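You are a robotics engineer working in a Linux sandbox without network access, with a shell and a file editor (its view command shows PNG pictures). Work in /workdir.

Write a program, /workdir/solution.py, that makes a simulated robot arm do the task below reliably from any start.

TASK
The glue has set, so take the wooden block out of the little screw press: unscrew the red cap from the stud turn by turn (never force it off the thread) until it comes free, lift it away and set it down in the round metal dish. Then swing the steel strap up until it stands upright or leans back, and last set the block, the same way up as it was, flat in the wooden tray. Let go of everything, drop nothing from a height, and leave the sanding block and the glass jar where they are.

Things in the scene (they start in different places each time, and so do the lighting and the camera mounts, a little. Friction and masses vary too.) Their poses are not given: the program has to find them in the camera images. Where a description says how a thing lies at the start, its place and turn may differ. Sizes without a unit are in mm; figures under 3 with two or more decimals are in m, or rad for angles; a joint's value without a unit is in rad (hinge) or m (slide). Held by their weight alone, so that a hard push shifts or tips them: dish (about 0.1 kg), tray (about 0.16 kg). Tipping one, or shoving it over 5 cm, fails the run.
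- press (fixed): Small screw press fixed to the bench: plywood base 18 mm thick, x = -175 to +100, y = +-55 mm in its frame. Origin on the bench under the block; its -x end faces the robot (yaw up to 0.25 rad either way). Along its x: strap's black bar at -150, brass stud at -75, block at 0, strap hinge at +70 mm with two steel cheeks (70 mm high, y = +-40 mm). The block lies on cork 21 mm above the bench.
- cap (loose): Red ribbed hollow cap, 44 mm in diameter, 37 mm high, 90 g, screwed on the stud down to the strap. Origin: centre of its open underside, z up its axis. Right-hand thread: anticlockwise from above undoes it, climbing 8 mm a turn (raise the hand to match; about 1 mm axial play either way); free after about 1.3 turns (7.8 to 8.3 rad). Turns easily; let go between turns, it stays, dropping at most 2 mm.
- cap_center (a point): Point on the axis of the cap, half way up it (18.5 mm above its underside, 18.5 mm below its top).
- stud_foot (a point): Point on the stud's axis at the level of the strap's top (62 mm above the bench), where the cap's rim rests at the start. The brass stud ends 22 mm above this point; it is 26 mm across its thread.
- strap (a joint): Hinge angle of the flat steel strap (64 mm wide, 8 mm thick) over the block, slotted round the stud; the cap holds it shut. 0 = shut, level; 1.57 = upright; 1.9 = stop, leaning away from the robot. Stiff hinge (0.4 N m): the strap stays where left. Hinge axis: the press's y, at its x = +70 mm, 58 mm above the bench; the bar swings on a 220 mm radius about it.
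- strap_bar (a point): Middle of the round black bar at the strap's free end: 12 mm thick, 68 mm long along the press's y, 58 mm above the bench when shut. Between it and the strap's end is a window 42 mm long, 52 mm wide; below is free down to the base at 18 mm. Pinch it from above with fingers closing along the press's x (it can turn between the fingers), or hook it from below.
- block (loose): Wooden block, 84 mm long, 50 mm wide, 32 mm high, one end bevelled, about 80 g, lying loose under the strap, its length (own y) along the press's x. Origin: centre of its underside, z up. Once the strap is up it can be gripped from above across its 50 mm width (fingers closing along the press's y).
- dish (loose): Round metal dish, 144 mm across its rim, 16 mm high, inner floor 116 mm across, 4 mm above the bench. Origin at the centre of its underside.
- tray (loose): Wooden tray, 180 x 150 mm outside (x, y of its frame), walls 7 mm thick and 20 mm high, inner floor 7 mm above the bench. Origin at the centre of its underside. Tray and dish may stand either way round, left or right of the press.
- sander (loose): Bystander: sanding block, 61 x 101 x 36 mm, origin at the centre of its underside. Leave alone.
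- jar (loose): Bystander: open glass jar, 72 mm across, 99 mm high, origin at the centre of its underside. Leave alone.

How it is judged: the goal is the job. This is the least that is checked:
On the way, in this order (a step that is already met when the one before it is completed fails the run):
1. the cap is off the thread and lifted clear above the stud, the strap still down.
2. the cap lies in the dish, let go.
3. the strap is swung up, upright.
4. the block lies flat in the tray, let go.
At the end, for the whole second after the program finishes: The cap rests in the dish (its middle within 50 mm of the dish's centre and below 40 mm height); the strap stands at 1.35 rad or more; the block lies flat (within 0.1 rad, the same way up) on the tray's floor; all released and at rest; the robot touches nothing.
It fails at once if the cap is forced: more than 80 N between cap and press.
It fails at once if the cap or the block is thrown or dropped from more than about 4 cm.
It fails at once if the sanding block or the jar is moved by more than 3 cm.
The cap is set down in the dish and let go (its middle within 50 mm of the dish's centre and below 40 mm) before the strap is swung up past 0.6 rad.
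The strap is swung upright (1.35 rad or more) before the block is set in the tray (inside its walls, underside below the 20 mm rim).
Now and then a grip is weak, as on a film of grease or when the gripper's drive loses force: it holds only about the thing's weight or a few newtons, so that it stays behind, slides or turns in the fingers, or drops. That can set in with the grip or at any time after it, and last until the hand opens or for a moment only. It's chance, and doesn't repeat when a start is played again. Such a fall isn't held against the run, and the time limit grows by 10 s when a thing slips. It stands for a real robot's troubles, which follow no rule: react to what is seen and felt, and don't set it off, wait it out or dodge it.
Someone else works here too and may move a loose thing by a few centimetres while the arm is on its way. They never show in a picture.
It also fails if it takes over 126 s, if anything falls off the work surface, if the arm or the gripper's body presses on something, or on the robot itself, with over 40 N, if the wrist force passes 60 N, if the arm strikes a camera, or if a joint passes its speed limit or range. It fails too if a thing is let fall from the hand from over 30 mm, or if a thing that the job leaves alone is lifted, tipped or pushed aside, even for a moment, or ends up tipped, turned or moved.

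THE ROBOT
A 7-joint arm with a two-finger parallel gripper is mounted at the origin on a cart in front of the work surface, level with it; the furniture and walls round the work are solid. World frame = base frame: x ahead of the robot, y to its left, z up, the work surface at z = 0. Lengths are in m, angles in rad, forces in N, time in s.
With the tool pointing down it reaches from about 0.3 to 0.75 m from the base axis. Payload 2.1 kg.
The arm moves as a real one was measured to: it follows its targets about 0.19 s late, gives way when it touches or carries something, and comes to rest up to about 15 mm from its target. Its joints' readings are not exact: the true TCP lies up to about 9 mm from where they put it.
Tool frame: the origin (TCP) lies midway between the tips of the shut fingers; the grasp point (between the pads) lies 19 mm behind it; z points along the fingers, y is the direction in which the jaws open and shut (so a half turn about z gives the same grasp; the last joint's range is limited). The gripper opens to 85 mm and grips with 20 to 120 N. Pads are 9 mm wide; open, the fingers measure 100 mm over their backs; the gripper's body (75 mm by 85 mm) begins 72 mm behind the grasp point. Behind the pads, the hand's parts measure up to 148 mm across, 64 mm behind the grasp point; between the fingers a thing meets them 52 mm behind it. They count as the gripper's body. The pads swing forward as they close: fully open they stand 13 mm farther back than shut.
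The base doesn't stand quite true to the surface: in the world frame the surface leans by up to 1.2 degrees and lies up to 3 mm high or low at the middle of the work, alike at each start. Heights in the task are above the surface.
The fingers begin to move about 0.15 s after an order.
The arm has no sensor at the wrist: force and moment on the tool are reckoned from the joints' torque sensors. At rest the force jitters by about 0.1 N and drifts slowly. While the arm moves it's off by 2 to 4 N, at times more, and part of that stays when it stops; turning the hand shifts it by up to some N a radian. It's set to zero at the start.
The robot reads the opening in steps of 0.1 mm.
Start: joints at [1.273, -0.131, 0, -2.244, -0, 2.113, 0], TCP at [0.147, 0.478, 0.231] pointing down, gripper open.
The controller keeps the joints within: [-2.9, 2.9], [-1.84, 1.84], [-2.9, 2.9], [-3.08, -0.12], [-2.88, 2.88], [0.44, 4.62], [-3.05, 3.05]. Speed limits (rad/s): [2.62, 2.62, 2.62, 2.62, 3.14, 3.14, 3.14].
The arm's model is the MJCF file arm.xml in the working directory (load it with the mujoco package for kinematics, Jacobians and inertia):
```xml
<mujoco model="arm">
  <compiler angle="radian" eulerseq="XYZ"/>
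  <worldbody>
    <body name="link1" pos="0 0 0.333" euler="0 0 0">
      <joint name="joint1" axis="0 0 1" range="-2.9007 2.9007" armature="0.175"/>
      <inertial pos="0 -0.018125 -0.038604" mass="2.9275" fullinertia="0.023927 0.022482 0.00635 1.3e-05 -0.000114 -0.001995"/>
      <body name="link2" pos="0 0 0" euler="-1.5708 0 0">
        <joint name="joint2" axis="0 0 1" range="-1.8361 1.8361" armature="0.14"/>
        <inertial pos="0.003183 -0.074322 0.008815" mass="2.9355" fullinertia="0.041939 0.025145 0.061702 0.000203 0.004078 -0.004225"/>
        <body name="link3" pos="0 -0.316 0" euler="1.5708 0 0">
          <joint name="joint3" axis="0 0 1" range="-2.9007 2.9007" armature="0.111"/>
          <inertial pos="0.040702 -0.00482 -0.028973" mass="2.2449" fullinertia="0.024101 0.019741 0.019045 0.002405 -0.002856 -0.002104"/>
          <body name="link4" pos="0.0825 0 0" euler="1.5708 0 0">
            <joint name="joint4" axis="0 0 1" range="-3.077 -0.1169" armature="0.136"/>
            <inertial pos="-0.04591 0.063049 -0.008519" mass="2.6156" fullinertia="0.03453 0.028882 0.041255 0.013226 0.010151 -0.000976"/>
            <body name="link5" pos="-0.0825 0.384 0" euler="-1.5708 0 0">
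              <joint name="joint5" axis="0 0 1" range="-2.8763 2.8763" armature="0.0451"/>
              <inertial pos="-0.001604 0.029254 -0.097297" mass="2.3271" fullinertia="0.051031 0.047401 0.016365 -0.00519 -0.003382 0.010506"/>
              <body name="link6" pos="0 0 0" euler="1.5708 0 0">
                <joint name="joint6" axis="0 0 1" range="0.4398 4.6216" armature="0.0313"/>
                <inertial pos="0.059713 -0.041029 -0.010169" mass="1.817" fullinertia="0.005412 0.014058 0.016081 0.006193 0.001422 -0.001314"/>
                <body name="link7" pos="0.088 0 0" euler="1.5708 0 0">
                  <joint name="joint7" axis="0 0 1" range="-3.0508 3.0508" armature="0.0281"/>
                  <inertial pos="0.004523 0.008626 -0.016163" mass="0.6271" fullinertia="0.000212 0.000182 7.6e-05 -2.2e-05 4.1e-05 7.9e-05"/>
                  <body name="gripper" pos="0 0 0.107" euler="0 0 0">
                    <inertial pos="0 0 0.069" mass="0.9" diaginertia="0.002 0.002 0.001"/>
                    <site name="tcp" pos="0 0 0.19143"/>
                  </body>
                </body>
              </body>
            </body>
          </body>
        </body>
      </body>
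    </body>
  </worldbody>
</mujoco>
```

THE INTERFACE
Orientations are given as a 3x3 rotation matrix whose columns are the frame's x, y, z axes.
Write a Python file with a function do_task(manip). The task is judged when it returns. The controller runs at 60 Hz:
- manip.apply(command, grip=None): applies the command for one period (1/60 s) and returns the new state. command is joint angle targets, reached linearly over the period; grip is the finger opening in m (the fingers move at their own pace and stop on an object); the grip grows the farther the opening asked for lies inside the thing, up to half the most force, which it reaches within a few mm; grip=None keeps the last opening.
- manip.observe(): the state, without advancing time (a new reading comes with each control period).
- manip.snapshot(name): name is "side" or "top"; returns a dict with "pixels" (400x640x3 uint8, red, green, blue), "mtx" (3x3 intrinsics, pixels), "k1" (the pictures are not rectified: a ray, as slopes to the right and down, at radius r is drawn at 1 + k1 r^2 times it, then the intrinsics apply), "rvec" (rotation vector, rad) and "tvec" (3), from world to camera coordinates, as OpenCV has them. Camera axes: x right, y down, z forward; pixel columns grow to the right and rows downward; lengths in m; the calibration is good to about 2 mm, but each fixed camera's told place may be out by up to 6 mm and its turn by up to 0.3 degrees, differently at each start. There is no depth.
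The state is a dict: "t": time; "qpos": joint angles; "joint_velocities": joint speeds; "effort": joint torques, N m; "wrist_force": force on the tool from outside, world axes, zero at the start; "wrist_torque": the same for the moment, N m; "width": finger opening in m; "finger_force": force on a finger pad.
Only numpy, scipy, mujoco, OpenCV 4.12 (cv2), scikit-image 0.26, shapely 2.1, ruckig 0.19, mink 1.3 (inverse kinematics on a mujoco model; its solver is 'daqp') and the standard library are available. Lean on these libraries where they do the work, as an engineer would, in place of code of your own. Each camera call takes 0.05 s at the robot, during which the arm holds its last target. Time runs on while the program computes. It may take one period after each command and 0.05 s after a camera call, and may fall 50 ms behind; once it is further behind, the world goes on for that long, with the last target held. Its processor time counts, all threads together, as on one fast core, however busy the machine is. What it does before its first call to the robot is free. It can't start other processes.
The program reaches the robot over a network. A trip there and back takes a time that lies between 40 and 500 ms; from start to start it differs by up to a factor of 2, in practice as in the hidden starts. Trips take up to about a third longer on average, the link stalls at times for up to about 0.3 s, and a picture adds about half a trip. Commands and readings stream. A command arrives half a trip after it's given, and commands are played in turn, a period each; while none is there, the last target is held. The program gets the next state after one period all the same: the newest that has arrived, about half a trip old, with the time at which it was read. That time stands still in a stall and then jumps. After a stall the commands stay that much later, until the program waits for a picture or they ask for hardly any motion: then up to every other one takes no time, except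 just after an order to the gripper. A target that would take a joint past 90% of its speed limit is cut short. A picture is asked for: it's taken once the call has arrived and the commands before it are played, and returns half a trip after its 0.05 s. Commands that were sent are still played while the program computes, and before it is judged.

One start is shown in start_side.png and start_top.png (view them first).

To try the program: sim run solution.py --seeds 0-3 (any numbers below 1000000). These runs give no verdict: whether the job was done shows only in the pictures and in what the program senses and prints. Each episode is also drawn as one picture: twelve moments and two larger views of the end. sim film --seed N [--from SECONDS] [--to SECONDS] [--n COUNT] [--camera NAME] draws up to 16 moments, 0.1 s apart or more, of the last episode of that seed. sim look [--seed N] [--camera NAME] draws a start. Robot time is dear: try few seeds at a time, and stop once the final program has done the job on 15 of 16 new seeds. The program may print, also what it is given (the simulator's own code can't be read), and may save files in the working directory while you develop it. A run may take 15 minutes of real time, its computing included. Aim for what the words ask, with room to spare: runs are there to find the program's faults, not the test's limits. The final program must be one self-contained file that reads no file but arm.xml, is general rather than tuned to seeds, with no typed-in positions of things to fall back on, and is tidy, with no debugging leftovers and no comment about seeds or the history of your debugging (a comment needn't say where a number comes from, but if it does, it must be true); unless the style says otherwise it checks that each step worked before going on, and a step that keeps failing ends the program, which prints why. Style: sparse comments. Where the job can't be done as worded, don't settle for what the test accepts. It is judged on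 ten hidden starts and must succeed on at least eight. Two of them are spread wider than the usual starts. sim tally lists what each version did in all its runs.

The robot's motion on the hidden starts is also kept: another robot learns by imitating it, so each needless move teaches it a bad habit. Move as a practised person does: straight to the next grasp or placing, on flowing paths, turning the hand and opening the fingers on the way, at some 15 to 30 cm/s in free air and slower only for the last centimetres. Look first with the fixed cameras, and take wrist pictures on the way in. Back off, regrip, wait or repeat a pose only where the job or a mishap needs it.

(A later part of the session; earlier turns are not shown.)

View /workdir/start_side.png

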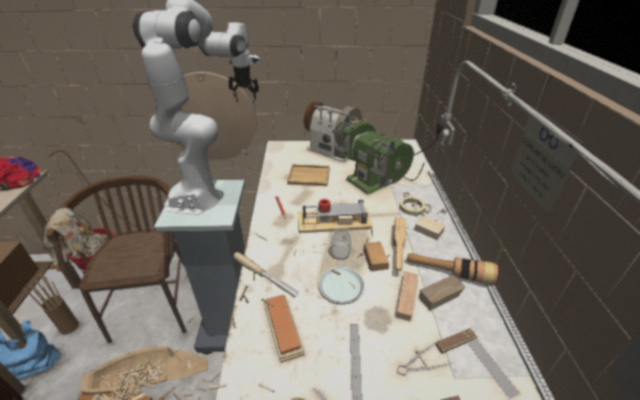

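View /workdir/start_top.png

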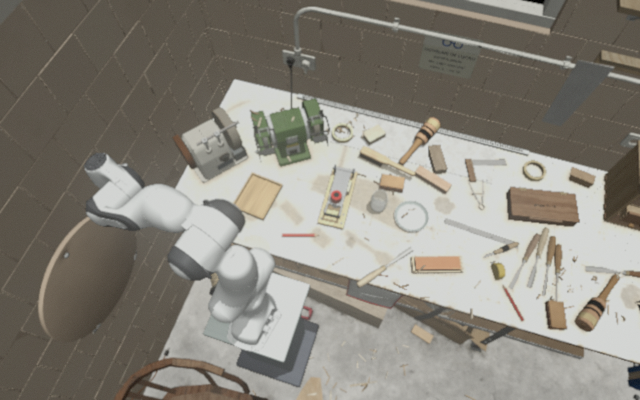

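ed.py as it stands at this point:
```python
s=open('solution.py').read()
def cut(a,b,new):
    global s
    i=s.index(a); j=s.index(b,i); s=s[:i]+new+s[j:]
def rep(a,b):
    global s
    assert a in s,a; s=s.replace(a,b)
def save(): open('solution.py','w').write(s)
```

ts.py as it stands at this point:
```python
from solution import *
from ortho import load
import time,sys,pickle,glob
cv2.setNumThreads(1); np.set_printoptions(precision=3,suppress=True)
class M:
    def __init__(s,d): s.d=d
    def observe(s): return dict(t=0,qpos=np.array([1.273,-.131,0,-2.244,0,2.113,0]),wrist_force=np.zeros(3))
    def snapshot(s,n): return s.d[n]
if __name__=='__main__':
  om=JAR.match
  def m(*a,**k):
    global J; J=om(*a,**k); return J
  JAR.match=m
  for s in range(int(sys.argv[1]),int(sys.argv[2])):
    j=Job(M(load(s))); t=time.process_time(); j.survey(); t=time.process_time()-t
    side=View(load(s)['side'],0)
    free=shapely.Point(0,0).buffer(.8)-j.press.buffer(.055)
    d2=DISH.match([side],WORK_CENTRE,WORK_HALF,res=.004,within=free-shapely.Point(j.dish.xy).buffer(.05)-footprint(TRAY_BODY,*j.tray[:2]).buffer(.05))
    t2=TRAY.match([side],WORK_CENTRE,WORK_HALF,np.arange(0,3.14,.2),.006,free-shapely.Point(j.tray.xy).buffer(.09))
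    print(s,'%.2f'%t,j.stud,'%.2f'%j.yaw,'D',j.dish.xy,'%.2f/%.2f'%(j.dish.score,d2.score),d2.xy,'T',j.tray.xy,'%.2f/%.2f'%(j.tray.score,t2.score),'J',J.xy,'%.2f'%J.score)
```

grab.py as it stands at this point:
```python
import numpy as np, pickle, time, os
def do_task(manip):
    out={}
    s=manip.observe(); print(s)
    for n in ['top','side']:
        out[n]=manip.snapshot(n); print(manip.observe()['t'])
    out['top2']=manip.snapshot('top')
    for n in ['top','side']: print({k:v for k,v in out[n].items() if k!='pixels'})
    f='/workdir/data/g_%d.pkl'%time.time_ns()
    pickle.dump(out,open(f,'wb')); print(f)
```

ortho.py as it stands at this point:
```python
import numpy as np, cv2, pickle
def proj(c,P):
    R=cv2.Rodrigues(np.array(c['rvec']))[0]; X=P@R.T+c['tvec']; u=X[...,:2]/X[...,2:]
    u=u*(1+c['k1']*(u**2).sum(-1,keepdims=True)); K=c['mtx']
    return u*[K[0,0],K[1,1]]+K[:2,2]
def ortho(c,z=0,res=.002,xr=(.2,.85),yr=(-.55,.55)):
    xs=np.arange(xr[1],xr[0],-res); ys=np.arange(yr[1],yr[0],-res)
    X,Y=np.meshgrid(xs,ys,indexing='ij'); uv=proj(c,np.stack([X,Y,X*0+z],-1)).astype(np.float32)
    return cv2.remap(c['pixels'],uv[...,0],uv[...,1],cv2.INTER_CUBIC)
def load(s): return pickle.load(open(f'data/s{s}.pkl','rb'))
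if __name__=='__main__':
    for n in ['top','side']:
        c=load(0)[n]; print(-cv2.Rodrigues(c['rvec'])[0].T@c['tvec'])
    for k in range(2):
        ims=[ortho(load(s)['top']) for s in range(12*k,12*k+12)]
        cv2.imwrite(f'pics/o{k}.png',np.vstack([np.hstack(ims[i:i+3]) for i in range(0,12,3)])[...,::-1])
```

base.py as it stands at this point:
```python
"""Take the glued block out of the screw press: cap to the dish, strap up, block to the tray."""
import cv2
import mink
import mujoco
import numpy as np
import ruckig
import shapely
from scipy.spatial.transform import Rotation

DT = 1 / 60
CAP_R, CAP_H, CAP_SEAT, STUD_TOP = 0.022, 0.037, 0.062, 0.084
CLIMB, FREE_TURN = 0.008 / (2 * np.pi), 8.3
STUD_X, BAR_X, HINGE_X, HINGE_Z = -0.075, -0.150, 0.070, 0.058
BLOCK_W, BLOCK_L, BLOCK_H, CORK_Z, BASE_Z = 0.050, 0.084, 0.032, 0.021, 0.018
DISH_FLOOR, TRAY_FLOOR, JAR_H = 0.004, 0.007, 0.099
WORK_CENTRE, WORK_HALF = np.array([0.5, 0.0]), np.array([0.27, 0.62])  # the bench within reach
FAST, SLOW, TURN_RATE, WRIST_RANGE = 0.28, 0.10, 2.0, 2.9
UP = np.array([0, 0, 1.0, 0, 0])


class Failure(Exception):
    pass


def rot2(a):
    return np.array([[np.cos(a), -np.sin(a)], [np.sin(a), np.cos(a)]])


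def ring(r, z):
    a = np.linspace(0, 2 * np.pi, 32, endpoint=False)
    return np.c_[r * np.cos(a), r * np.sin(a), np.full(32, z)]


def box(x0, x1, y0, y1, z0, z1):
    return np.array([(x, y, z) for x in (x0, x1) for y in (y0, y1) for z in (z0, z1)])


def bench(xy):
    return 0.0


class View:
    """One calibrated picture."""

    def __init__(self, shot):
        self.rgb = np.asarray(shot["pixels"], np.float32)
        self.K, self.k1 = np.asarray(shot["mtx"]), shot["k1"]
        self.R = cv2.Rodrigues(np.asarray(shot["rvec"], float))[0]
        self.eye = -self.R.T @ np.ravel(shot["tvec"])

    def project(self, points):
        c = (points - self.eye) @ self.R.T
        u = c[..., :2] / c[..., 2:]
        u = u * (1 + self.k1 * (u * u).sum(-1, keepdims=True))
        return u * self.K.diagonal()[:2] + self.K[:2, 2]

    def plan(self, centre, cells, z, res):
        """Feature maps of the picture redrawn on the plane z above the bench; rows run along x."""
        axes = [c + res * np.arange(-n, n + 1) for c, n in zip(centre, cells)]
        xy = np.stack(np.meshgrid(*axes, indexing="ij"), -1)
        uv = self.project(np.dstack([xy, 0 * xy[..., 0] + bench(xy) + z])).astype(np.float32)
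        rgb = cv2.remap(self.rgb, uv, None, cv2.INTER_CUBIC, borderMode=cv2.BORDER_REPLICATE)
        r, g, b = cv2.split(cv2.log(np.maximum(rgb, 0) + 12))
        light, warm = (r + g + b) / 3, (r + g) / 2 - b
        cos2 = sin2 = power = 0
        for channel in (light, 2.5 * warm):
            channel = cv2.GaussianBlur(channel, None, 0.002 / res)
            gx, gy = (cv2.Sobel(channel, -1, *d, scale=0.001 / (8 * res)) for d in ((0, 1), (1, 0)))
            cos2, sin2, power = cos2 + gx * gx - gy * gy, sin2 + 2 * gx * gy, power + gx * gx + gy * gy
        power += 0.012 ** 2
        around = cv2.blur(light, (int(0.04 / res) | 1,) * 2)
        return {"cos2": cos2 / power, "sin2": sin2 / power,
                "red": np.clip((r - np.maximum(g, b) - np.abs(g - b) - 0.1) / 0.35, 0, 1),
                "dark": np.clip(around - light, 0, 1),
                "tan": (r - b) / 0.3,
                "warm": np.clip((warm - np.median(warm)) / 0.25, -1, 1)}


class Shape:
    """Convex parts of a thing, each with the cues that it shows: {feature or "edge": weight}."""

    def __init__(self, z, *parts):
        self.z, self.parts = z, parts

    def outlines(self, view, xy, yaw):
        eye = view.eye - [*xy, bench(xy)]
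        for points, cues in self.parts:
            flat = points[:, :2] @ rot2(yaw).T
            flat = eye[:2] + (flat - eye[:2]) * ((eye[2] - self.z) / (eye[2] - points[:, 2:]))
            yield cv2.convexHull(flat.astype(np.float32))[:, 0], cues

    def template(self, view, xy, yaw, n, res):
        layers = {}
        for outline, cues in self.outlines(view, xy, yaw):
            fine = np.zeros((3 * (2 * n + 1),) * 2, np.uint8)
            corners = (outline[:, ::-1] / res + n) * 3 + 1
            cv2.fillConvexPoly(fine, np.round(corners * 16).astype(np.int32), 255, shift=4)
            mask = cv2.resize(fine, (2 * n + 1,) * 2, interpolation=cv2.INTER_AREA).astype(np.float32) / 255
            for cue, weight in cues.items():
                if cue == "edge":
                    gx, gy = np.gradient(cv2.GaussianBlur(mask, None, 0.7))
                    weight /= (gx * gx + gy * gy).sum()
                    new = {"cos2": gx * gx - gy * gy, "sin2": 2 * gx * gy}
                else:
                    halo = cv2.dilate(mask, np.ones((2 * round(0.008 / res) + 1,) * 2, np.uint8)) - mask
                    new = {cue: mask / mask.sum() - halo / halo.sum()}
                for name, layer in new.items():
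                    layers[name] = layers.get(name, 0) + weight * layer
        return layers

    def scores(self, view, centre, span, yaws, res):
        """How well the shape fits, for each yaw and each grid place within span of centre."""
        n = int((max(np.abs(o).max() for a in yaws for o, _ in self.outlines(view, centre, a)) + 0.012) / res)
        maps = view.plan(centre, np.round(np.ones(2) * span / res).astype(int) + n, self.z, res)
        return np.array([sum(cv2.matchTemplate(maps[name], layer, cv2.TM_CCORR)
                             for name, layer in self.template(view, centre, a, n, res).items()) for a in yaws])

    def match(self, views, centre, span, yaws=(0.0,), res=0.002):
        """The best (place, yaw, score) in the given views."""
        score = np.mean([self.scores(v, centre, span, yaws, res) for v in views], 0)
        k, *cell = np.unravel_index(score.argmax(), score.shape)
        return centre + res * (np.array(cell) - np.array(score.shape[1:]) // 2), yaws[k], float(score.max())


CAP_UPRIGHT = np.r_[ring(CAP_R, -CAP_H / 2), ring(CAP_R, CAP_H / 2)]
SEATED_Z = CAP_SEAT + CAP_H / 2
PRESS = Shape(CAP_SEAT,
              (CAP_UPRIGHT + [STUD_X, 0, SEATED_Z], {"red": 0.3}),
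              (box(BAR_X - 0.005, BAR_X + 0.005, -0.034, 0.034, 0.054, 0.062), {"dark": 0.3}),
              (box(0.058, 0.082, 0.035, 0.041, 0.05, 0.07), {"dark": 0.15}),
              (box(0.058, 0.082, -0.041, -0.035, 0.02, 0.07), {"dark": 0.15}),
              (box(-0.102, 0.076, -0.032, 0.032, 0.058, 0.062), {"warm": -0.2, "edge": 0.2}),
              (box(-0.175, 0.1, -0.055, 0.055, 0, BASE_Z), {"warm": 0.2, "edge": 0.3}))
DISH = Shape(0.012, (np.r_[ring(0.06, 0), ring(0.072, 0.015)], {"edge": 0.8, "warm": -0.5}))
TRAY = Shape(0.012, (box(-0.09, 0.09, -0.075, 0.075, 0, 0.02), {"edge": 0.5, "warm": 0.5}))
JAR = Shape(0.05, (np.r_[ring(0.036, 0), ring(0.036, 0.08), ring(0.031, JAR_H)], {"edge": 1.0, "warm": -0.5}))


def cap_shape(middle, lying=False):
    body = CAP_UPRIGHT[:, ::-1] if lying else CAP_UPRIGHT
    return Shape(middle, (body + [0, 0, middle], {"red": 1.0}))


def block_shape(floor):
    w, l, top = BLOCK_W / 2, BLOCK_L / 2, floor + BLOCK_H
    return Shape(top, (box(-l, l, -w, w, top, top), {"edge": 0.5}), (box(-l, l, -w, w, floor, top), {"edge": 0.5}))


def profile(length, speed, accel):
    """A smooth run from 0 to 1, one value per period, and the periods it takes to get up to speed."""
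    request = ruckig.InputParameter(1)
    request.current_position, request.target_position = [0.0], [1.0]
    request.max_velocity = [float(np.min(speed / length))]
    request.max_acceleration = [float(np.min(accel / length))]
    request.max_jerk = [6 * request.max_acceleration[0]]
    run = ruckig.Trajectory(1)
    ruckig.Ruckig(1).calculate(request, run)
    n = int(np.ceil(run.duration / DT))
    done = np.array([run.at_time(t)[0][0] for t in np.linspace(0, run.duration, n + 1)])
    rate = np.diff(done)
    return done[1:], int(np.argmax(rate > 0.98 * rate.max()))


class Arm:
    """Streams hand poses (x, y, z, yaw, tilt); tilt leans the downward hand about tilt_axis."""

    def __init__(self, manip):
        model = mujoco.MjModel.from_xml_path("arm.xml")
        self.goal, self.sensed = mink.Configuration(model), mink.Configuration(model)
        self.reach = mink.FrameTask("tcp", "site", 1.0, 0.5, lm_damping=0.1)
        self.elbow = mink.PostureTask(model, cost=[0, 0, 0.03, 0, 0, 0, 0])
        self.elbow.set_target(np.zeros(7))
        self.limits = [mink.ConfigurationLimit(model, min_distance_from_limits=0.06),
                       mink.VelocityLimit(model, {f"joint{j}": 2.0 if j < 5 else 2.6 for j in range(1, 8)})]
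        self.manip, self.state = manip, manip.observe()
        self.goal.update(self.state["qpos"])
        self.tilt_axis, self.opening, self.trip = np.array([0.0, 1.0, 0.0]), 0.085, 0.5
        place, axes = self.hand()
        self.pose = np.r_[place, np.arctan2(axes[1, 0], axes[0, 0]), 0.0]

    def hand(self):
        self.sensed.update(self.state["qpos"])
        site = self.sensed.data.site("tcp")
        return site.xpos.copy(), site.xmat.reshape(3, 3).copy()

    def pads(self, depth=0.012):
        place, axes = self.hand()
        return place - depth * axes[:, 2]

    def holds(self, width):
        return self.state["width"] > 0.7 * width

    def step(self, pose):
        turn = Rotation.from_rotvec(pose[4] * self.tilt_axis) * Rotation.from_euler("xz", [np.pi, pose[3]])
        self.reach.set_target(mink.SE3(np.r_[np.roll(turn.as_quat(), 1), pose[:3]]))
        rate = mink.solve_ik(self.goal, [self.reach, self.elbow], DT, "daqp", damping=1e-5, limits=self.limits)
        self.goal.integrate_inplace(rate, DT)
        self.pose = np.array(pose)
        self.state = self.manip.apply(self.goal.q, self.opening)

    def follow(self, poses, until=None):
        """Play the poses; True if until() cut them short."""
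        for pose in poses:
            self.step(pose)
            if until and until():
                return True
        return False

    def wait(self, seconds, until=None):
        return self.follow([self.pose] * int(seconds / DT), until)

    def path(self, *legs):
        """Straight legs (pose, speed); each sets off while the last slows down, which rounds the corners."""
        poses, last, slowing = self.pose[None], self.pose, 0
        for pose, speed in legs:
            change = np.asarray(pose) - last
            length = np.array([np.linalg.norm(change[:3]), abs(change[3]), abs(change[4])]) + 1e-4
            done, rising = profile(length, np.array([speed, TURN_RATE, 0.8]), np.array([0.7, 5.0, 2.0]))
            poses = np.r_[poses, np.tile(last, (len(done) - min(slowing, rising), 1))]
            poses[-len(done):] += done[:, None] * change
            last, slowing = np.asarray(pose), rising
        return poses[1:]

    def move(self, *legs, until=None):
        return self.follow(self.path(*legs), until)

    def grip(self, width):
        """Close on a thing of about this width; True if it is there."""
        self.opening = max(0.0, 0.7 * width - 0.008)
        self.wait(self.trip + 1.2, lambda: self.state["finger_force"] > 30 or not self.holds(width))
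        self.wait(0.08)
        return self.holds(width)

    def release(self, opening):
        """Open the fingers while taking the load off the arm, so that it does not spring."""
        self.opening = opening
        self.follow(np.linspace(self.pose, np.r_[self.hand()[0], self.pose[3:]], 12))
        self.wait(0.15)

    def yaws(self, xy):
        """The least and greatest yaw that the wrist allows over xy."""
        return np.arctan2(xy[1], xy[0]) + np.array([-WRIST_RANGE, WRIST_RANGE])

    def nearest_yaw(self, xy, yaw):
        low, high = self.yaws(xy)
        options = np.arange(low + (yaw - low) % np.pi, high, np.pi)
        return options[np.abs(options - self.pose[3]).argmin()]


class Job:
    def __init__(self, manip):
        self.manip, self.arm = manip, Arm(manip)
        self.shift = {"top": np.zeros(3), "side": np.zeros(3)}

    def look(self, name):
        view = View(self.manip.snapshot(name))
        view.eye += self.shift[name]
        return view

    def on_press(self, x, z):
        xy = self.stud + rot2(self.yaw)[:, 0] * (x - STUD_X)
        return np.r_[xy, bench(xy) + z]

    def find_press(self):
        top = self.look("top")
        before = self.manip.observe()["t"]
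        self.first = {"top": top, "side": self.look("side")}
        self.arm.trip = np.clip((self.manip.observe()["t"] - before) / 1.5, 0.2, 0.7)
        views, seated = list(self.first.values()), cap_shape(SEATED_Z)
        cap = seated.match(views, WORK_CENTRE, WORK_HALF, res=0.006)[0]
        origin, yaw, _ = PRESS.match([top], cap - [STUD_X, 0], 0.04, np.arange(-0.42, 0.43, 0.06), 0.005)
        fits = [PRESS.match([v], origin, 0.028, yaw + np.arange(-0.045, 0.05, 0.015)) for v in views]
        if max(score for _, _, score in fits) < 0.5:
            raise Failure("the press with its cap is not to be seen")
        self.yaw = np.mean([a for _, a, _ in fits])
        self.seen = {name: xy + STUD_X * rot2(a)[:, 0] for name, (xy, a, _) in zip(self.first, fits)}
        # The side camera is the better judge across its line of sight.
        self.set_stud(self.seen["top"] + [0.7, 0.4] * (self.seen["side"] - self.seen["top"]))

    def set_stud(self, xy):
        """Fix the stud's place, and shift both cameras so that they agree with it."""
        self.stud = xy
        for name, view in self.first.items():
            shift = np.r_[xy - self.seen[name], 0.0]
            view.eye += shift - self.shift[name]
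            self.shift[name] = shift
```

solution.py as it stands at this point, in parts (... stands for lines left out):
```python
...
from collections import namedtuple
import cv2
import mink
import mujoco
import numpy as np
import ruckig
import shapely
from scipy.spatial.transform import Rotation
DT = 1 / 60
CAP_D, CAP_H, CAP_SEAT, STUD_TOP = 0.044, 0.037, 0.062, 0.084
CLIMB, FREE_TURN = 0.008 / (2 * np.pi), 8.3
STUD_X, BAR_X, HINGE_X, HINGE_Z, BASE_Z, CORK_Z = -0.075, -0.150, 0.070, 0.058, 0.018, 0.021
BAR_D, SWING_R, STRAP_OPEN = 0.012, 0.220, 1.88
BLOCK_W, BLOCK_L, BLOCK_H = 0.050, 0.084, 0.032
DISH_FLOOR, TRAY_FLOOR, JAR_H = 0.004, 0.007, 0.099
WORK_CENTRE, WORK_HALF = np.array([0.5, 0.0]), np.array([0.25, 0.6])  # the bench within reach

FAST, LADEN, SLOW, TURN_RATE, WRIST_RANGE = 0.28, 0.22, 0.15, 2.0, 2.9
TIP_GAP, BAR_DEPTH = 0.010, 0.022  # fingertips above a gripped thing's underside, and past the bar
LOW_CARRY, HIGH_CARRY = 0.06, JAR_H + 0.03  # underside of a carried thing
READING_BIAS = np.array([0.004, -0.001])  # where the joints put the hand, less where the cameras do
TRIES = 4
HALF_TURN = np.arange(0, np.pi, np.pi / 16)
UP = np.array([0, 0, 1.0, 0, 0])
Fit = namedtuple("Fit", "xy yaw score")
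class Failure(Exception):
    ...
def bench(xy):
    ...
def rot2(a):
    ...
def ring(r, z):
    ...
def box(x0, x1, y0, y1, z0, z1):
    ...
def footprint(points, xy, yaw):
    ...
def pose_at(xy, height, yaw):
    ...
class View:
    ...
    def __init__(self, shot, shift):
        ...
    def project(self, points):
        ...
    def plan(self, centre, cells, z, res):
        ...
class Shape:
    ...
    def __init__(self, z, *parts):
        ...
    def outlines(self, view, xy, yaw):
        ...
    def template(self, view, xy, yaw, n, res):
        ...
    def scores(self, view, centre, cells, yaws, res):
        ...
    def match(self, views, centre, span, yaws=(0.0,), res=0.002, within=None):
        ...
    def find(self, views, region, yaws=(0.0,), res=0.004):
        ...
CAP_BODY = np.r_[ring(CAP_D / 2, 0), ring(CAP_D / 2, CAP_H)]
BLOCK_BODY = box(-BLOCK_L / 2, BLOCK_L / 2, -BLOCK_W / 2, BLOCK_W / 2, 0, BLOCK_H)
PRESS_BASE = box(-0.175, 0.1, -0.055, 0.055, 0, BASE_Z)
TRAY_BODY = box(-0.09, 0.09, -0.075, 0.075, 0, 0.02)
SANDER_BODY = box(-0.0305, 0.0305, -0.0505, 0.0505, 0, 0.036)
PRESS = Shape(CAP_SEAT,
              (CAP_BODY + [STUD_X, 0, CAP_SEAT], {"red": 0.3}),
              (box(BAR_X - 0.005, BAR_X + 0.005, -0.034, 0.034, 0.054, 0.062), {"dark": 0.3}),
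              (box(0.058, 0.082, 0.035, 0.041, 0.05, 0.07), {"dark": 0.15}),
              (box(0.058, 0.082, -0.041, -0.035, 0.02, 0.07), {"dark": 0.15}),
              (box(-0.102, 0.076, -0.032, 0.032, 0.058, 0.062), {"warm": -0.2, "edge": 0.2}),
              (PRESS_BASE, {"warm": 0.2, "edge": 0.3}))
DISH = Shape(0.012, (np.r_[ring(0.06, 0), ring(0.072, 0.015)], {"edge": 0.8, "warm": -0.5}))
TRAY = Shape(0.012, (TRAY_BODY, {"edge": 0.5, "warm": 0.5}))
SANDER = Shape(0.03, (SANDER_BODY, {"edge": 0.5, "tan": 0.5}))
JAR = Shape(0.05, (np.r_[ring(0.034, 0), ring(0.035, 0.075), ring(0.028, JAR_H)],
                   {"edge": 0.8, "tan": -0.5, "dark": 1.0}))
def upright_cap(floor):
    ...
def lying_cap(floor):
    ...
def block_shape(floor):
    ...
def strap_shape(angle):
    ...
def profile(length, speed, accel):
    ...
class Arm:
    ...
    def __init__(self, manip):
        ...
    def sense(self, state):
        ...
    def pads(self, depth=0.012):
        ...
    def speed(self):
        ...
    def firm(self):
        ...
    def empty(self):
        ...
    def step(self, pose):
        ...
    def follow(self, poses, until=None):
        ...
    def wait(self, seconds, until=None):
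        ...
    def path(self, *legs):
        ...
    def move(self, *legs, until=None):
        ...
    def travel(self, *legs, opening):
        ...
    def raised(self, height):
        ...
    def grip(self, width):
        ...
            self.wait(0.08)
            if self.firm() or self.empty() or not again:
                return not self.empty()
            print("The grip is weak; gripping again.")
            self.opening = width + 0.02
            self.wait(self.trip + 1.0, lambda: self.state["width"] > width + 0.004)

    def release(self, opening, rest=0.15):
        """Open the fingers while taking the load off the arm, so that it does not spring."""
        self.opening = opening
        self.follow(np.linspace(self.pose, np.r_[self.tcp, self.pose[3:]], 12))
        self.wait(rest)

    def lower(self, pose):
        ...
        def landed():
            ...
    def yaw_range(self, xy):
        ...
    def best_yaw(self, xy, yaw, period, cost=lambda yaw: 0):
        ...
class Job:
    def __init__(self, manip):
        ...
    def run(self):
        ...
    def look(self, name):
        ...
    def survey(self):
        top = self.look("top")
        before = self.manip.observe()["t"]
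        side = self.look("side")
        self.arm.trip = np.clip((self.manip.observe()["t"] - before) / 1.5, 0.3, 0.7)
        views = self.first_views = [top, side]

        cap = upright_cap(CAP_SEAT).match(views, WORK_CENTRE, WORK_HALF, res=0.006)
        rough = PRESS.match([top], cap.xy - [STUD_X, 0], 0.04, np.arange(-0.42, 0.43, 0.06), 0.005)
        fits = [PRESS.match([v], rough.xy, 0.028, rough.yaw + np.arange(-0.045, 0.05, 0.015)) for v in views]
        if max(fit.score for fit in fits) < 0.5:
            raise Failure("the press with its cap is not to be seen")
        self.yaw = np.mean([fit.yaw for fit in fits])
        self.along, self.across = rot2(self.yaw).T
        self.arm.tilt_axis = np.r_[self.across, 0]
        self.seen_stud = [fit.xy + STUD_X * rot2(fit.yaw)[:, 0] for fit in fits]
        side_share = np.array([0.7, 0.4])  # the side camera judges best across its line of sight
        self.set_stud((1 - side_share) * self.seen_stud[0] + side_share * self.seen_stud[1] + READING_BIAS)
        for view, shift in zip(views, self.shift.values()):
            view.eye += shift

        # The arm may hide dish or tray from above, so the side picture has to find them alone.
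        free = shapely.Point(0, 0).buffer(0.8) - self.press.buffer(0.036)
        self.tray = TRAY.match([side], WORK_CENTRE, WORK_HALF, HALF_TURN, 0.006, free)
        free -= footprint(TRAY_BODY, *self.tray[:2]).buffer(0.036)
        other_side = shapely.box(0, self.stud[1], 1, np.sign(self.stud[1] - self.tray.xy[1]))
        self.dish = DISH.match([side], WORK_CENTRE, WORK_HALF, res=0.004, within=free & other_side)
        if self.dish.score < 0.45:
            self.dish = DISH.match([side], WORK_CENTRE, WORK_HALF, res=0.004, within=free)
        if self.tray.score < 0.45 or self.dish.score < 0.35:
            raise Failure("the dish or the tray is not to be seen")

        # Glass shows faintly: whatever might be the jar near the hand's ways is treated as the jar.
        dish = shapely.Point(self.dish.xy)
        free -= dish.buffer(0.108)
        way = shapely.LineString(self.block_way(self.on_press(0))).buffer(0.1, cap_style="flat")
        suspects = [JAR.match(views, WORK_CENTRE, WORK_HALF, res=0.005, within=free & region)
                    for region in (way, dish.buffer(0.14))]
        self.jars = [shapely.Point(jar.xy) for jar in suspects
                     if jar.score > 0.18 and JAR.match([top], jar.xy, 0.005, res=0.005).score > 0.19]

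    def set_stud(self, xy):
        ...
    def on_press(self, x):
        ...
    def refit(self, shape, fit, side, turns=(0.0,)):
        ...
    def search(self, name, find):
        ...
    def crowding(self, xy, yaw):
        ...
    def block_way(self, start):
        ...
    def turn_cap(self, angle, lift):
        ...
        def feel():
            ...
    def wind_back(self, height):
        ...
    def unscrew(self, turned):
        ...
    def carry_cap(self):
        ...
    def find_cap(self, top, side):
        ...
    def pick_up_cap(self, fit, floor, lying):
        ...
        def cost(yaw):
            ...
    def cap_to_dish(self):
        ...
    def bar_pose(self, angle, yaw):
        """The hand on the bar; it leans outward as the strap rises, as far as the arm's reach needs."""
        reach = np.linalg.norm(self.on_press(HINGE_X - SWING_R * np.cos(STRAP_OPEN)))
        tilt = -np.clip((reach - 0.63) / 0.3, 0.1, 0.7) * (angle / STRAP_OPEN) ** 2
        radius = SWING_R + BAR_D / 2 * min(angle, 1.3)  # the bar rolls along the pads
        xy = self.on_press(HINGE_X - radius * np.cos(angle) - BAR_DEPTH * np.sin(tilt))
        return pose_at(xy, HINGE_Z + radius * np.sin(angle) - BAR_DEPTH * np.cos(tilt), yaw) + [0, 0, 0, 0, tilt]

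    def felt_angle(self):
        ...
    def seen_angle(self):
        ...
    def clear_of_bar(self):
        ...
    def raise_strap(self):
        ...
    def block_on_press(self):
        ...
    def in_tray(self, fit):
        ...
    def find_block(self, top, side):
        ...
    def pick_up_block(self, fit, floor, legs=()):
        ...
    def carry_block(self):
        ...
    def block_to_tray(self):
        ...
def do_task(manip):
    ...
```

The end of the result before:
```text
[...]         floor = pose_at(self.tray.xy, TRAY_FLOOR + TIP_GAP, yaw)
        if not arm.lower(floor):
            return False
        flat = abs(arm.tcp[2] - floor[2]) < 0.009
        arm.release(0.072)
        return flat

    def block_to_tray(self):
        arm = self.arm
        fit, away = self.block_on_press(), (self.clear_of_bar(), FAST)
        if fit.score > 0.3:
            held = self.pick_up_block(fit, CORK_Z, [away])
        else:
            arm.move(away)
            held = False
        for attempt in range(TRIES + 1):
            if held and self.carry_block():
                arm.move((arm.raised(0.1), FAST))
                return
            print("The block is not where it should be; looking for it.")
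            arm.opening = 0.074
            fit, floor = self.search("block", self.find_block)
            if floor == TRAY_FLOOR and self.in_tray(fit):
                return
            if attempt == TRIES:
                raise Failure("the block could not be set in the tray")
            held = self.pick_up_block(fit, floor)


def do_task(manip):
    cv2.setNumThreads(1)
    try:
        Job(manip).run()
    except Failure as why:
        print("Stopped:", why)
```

```bash
cd /workdir; python3 - <<'E'
from ed import *
rep("# the bar rolls along the pads","# the hand rides out a little as the bar turns in it")
rep("def release(self, opening, rest=0.15):","def release(self, opening):"); rep("self.wait(rest)","self.wait(0.15)")
rep("np.array([0.25, 0.6])","np.array([0.25, 0.64])")
rep('''        suspects = [JAR.match(views, WORK_CENTRE, WORK_HALF, res=0.005, within=free & region)
                    for region in (way, dish.buffer(0.14))]''','''        suspects = [JAR.find(views, free & region, res=0.005) for region in (way, dish.buffer(0.14))]''')
save()
E
python3 - <<'E'
from ts import *
n=0
for s in range(64):
    j=Job(M(load(s))); j.survey(); hi=any(shapely.LineString(j.block_way(j.on_press(0))).distance(x)<.11 for x in j.jars); n+=hi
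    if s==52: print(hi,j.jars)
print(n)
E
sim run solution.py --seeds 1000-1015 | tee final.txt | grep -v drawn
cat > ends.py <<'E'
import re,cv2,numpy as np,sys
fs=re.findall(r'seed (\d+) drawn, picture: (\S+)',open('final.txt').read()); T=[]
for s,f in fs:
    im=cv2.imread(f); t=np.hstack([im[820:980,170:430],im[835:1035,810:1030][20:180]]); 
    t=np.hstack([im[800:1000,170:430],im[840:1040,810:1030]])
    T.append(cv2.putText(cv2.resize(t,None,fx=2,fy=2,interpolation=cv2.INTER_CUBIC),s,(5,25),0,.9,(0,0,255),2))
print(len(T))
for k in range(0,len(T),8):
    U=T[k:k+8]; U+= [U[0]*0]*(len(U)%2)
    cv2.imwrite(f'pics/o{k//8}.png',np.vstack([np.hstack(U[i:i+2]) for i in range(0,len(U),2)]))
E
python3 ends.py
```

```text
True [<POINT (0.589 -0.365)>, <POINT (0.526 0.333)>]
20
seed 1000: ran (38.73 s, 0.29 s of it while the program computed)
  peaks (forces smoothed over 0.04 s; joint_speed as a share of its limit): {'wrist_N': 11.01, 'joint_speed': 0.64}; upsets: ['dish was moved 30 mm at 4.9 s']
seed 1001: ran (40.23 s, 0.3 s of it while the program computed)
  peaks (forces smoothed over 0.04 s; joint_speed as a share of its limit): {'wrist_N': 8.9, 'joint_speed': 0.64}; upsets: ['dish was moved 31 mm at 5.1 s']
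  printed:
    The grip on the cap gave way; gripping again.
seed 1002: ran (38.83 s, 0.3 s of it while the program computed)
  peaks (forces smoothed over 0.04 s; joint_speed as a share of its limit): {'wrist_N': 9.89, 'joint_speed': 0.64}
seed 1003: stopped at 30.86 s: the force at the wrist passed 60 N (30.86 s, 0.29 s of it while the program computed)
  peaks (forces smoothed over 0.04 s; joint_speed as a share of its limit): {'wrist_N': 60.11, 'joint_speed': 0.64}; upsets: ['dish was moved 34 mm at 4.8 s']
seed 1004: ran (39.25 s, 0.29 s of it while the program computed)
  peaks (forces smoothed over 0.04 s; joint_speed as a share of its limit): {'wrist_N': 10.13, 'joint_speed': 0.64}; upsets: ['dish was moved 32 mm at 4.9 s']
seed 1005: ran (41.48 s, 0.28 s of it while the program computed)
  peaks (forces smoothed over 0.04 s; joint_speed as a share of its limit): {'wrist_N': 11.24, 'joint_speed': 0.64}
  printed:
    The grip on the cap gave way; gripping again.
seed 1006: stopped at 23.68 s: the arm or the gripper's body pressed on something with over 40 N (gripper body on bench_grinder_c38) (23.68 s, 0.28 s of it while the program computed)
  peaks (forces smoothed over 0.04 s; joint_speed as a share of its limit): {'wrist_N': 37.36, 'joint_speed': 0.64}; upsets: ['dish was moved 27 mm at 3.4 s']
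  printed:
    The grip on the cap gave way; gripping again.
    The cap is not where it should be; looking for it.
seed 1007: ran (41.06 s, 0.36 s of it while the program computed)
  peaks (forces smoothed over 0.04 s; joint_speed as a share of its limit): {'wrist_N': 12.93, 'joint_speed': 0.64}; upsets: ['dish was moved 19 mm at 2.7 s']
seed 1008: ran (40.42 s, 0.32 s of it while the program computed)
  peaks (forces smoothed over 0.04 s; joint_speed as a share of its limit): {'wrist_N': 15.53, 'joint_speed': 0.64}; upsets: ['dish was moved 19 mm at 4.9 s']
seed 1009: ran (39.09 s, 0.33 s of it while the program computed)
  peaks (forces smoothed over 0.04 s; joint_speed as a share of its limit): {'wrist_N': 8.21, 'joint_speed': 0.64}; upsets: ['dish was moved 32 mm at 2.6 s']
seed 1010: ran (38.38 s, 0.27 s of it while the program computed)
  peaks (forces smoothed over 0.04 s; joint_speed as a share of its limit): {'wrist_N': 16.78, 'joint_speed': 0.64}
seed 1011: ran (45.2 s, 0.52 s of it while the program computed)
  peaks (forces smoothed over 0.04 s; joint_speed as a share of its limit): {'wrist_N': 9.49, 'joint_speed': 0.64}; upsets: ['dish was moved 32 mm at 17.5 s']
  printed:
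    The block is not where it should be; looking for it.
seed 1012: ran (38.48 s, 0.28 s of it while the program computed)
  peaks (forces smoothed over 0.04 s; joint_speed as a share of its limit): {'wrist_N': 8.53, 'joint_speed': 0.64}
seed 1013: stopped at 29.95 s: the force at the wrist passed 60 N (29.95 s, 0.3 s of it while the program computed)
  peaks (forces smoothed over 0.04 s; joint_speed as a share of its limit): {'wrist_N': 60.29, 'joint_speed': 0.64}; upsets: ['dish was moved 30 mm at 17.2 s']
seed 1014: ran (41.53 s, 0.29 s of it while the program computed)
  peaks (forces smoothed over 0.04 s; joint_speed as a share of its limit): {'wrist_N': 8.17, 'joint_speed': 0.64}
  printed:
    The grip on the cap gave way; gripping again.
seed 1015: ran (39.86 s, 0.28 s of it while the program computed)
  peaks (forces smoothed over 0.04 s; joint_speed as a share of its limit): {'wrist_N': 10.17, 'joint_speed': 0.64}; upsets: ['dish was moved 29 mm at 3.2 s']
16 run
16
```

```bash
cd /workdir; sim film --seed 1003 --from 27.6 --to 30.9 --n 12 --camera side; sim film --seed 1013 --from 27 --to 30 --n 12 --camera side; sim film --seed 1006 --from 17 --to 23.7 --n 12 --camera side; grep -e 1003 -e 1006 -e 1013 final.txt | grep drawn
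```

```text
picture: /workdir/pics/part_0_1003.png
picture: /workdir/pics/part_1_1013.png
picture: /workdir/pics/part_2_1006.png
seed 1003 drawn, picture: /workdir/pics/film_110_1003.png
seed 1006 drawn, picture: /workdir/pics/film_110_1006.png
seed 1013 drawn, picture: /workdir/pics/film_110_1013.png
```

View /workdir/pics/part_0_1003.png

View /workdir/pics/part_2_1006.png

View /workdir/pics/film_110_1013.png

View /workdir/pics/film_110_1006.png

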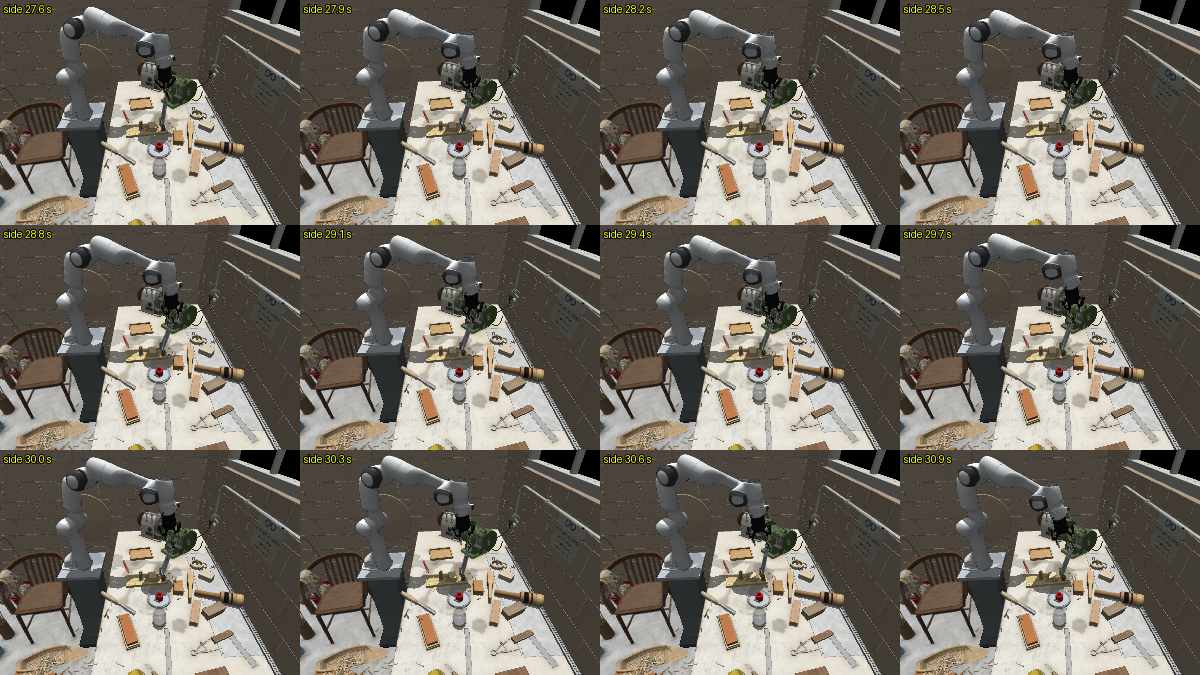

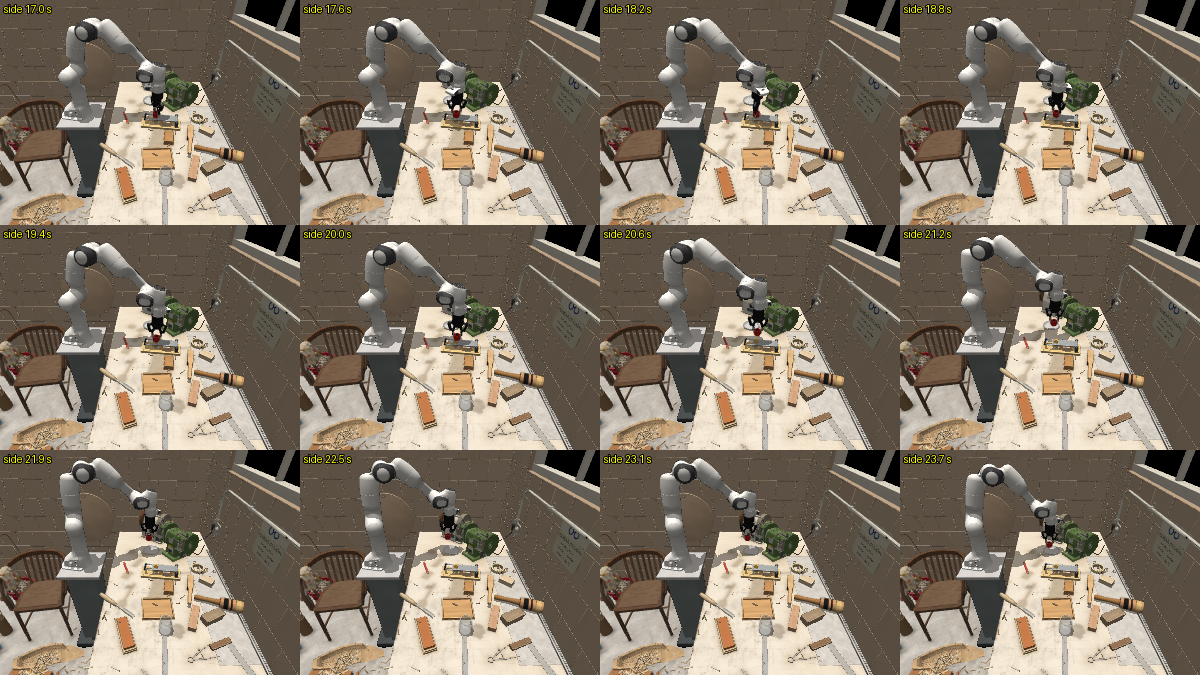

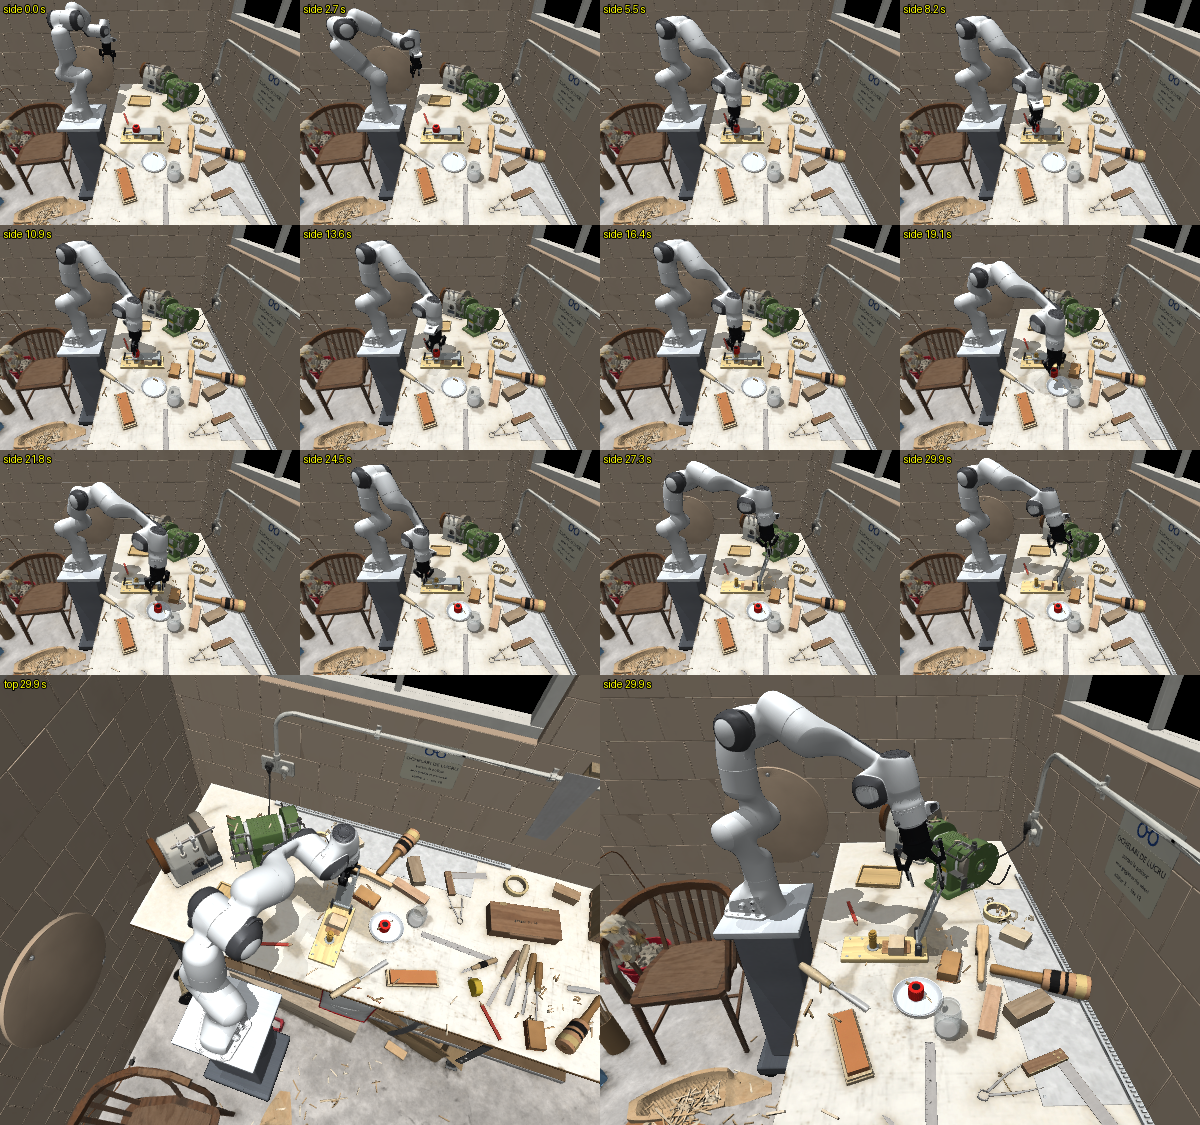

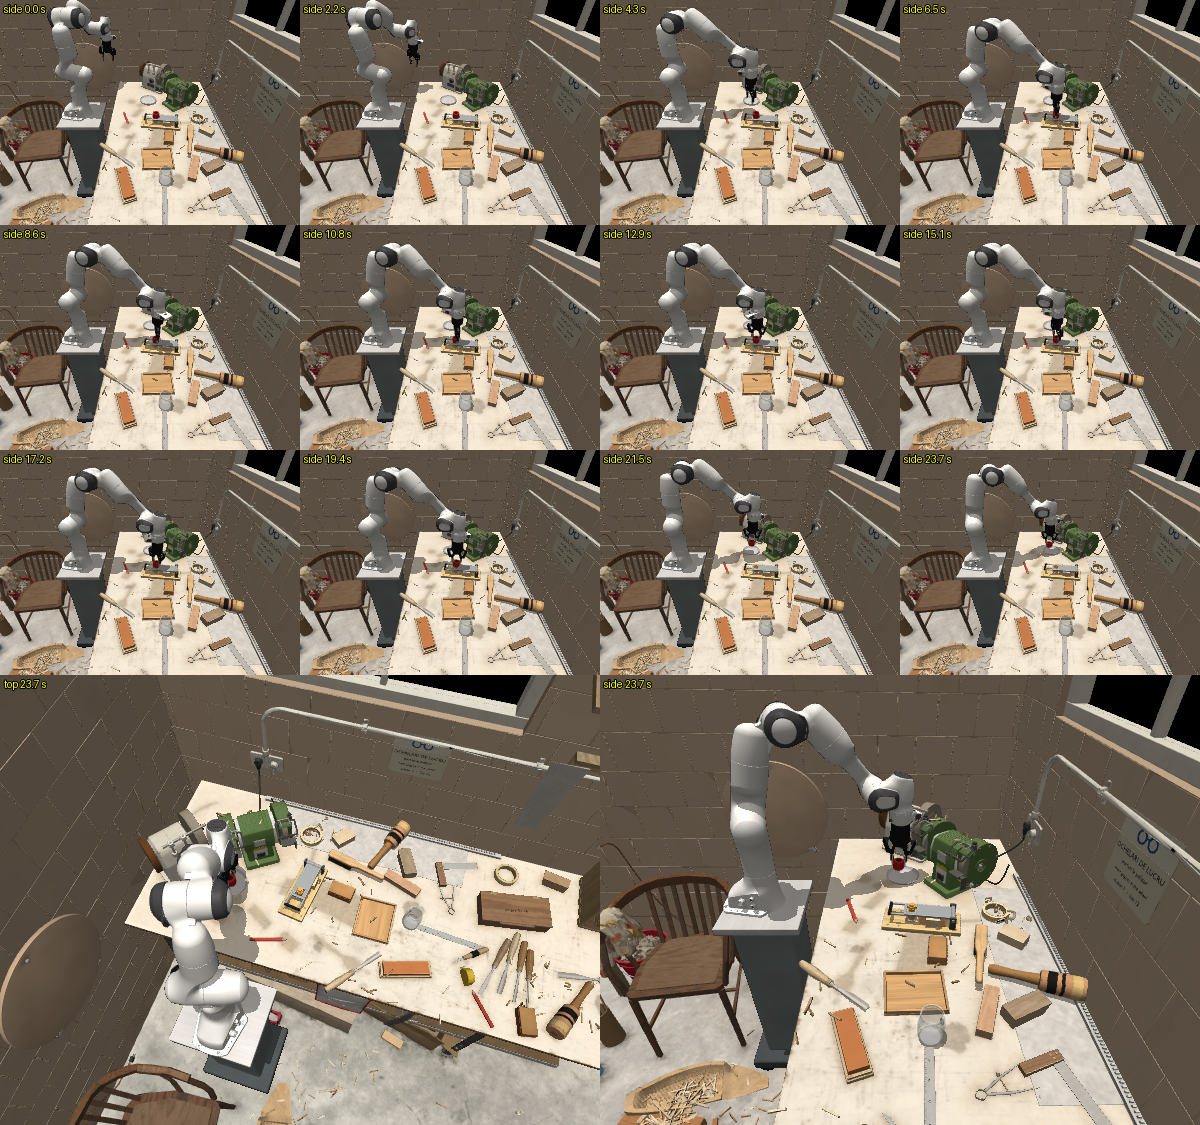

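```bash
cd /workdir; sim run grab.py --seeds 1006 >log.txt; mv data/g_*.pkl data/s1006.pkl; cat > tc.py <<'E'
from ts import *
from ortho import ortho
ims=[]
for s in [1006,20,34,37,55,11,27,23,25]:
    d=load(s); j=Job(M(d)); j.survey(); print(s,j.dish.xy,j.tray.xy)
    im=ortho(d['top']); xs=np.arange(.85,.2,-.002); ys=np.arange(.55,-.55,-.002); xy=np.stack(np.meshgrid(xs,ys,indexing='ij'),-1)
    def lum(v,z):
        uv=v.project(np.dstack([xy,bench(xy)+z])).astype(np.float32); return cv2.remap(v.rgb,uv,None,cv2.INTER_LINEAR).max(-1)
    for z,col in ((.09,(255,0,0)),(.13,(0,0,255)),(.2,(255,255,0))):
        m=np.all([lum(v,z)<.55*np.median(lum(v,0)) for v in j.first_views],0).astype(np.uint8)
        cv2.drawContours(im,cv2.findContours(m,cv2.RETR_EXTERNAL,1)[0],-1,col,1)
    ims.append(im)
cv2.imwrite('pics/o0.png',np.vstack([np.hstack(ims[i:i+3]) for i in range(0,9,3)])[...,::-1])
E
python3 tc.py
```

View /workdir/pics/o0.png

```text
1006 [0.5   0.172] [ 0.542 -0.444]
20 [0.516 0.188] [ 0.47  -0.372]
34 [0.48  0.244] [ 0.518 -0.33 ]
37 [ 0.548 -0.456] [0.5   0.156]
55 [0.488 0.236] [ 0.53  -0.468]
11 [ 0.368 -0.304] [0.41 0.21]
27 [0.36  0.324] [ 0.464 -0.384]
23 [ 0.52  -0.392] [0.482 0.12 ]
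25 [ 0.492 -0.42 ] [0.428 0.24 ]
```

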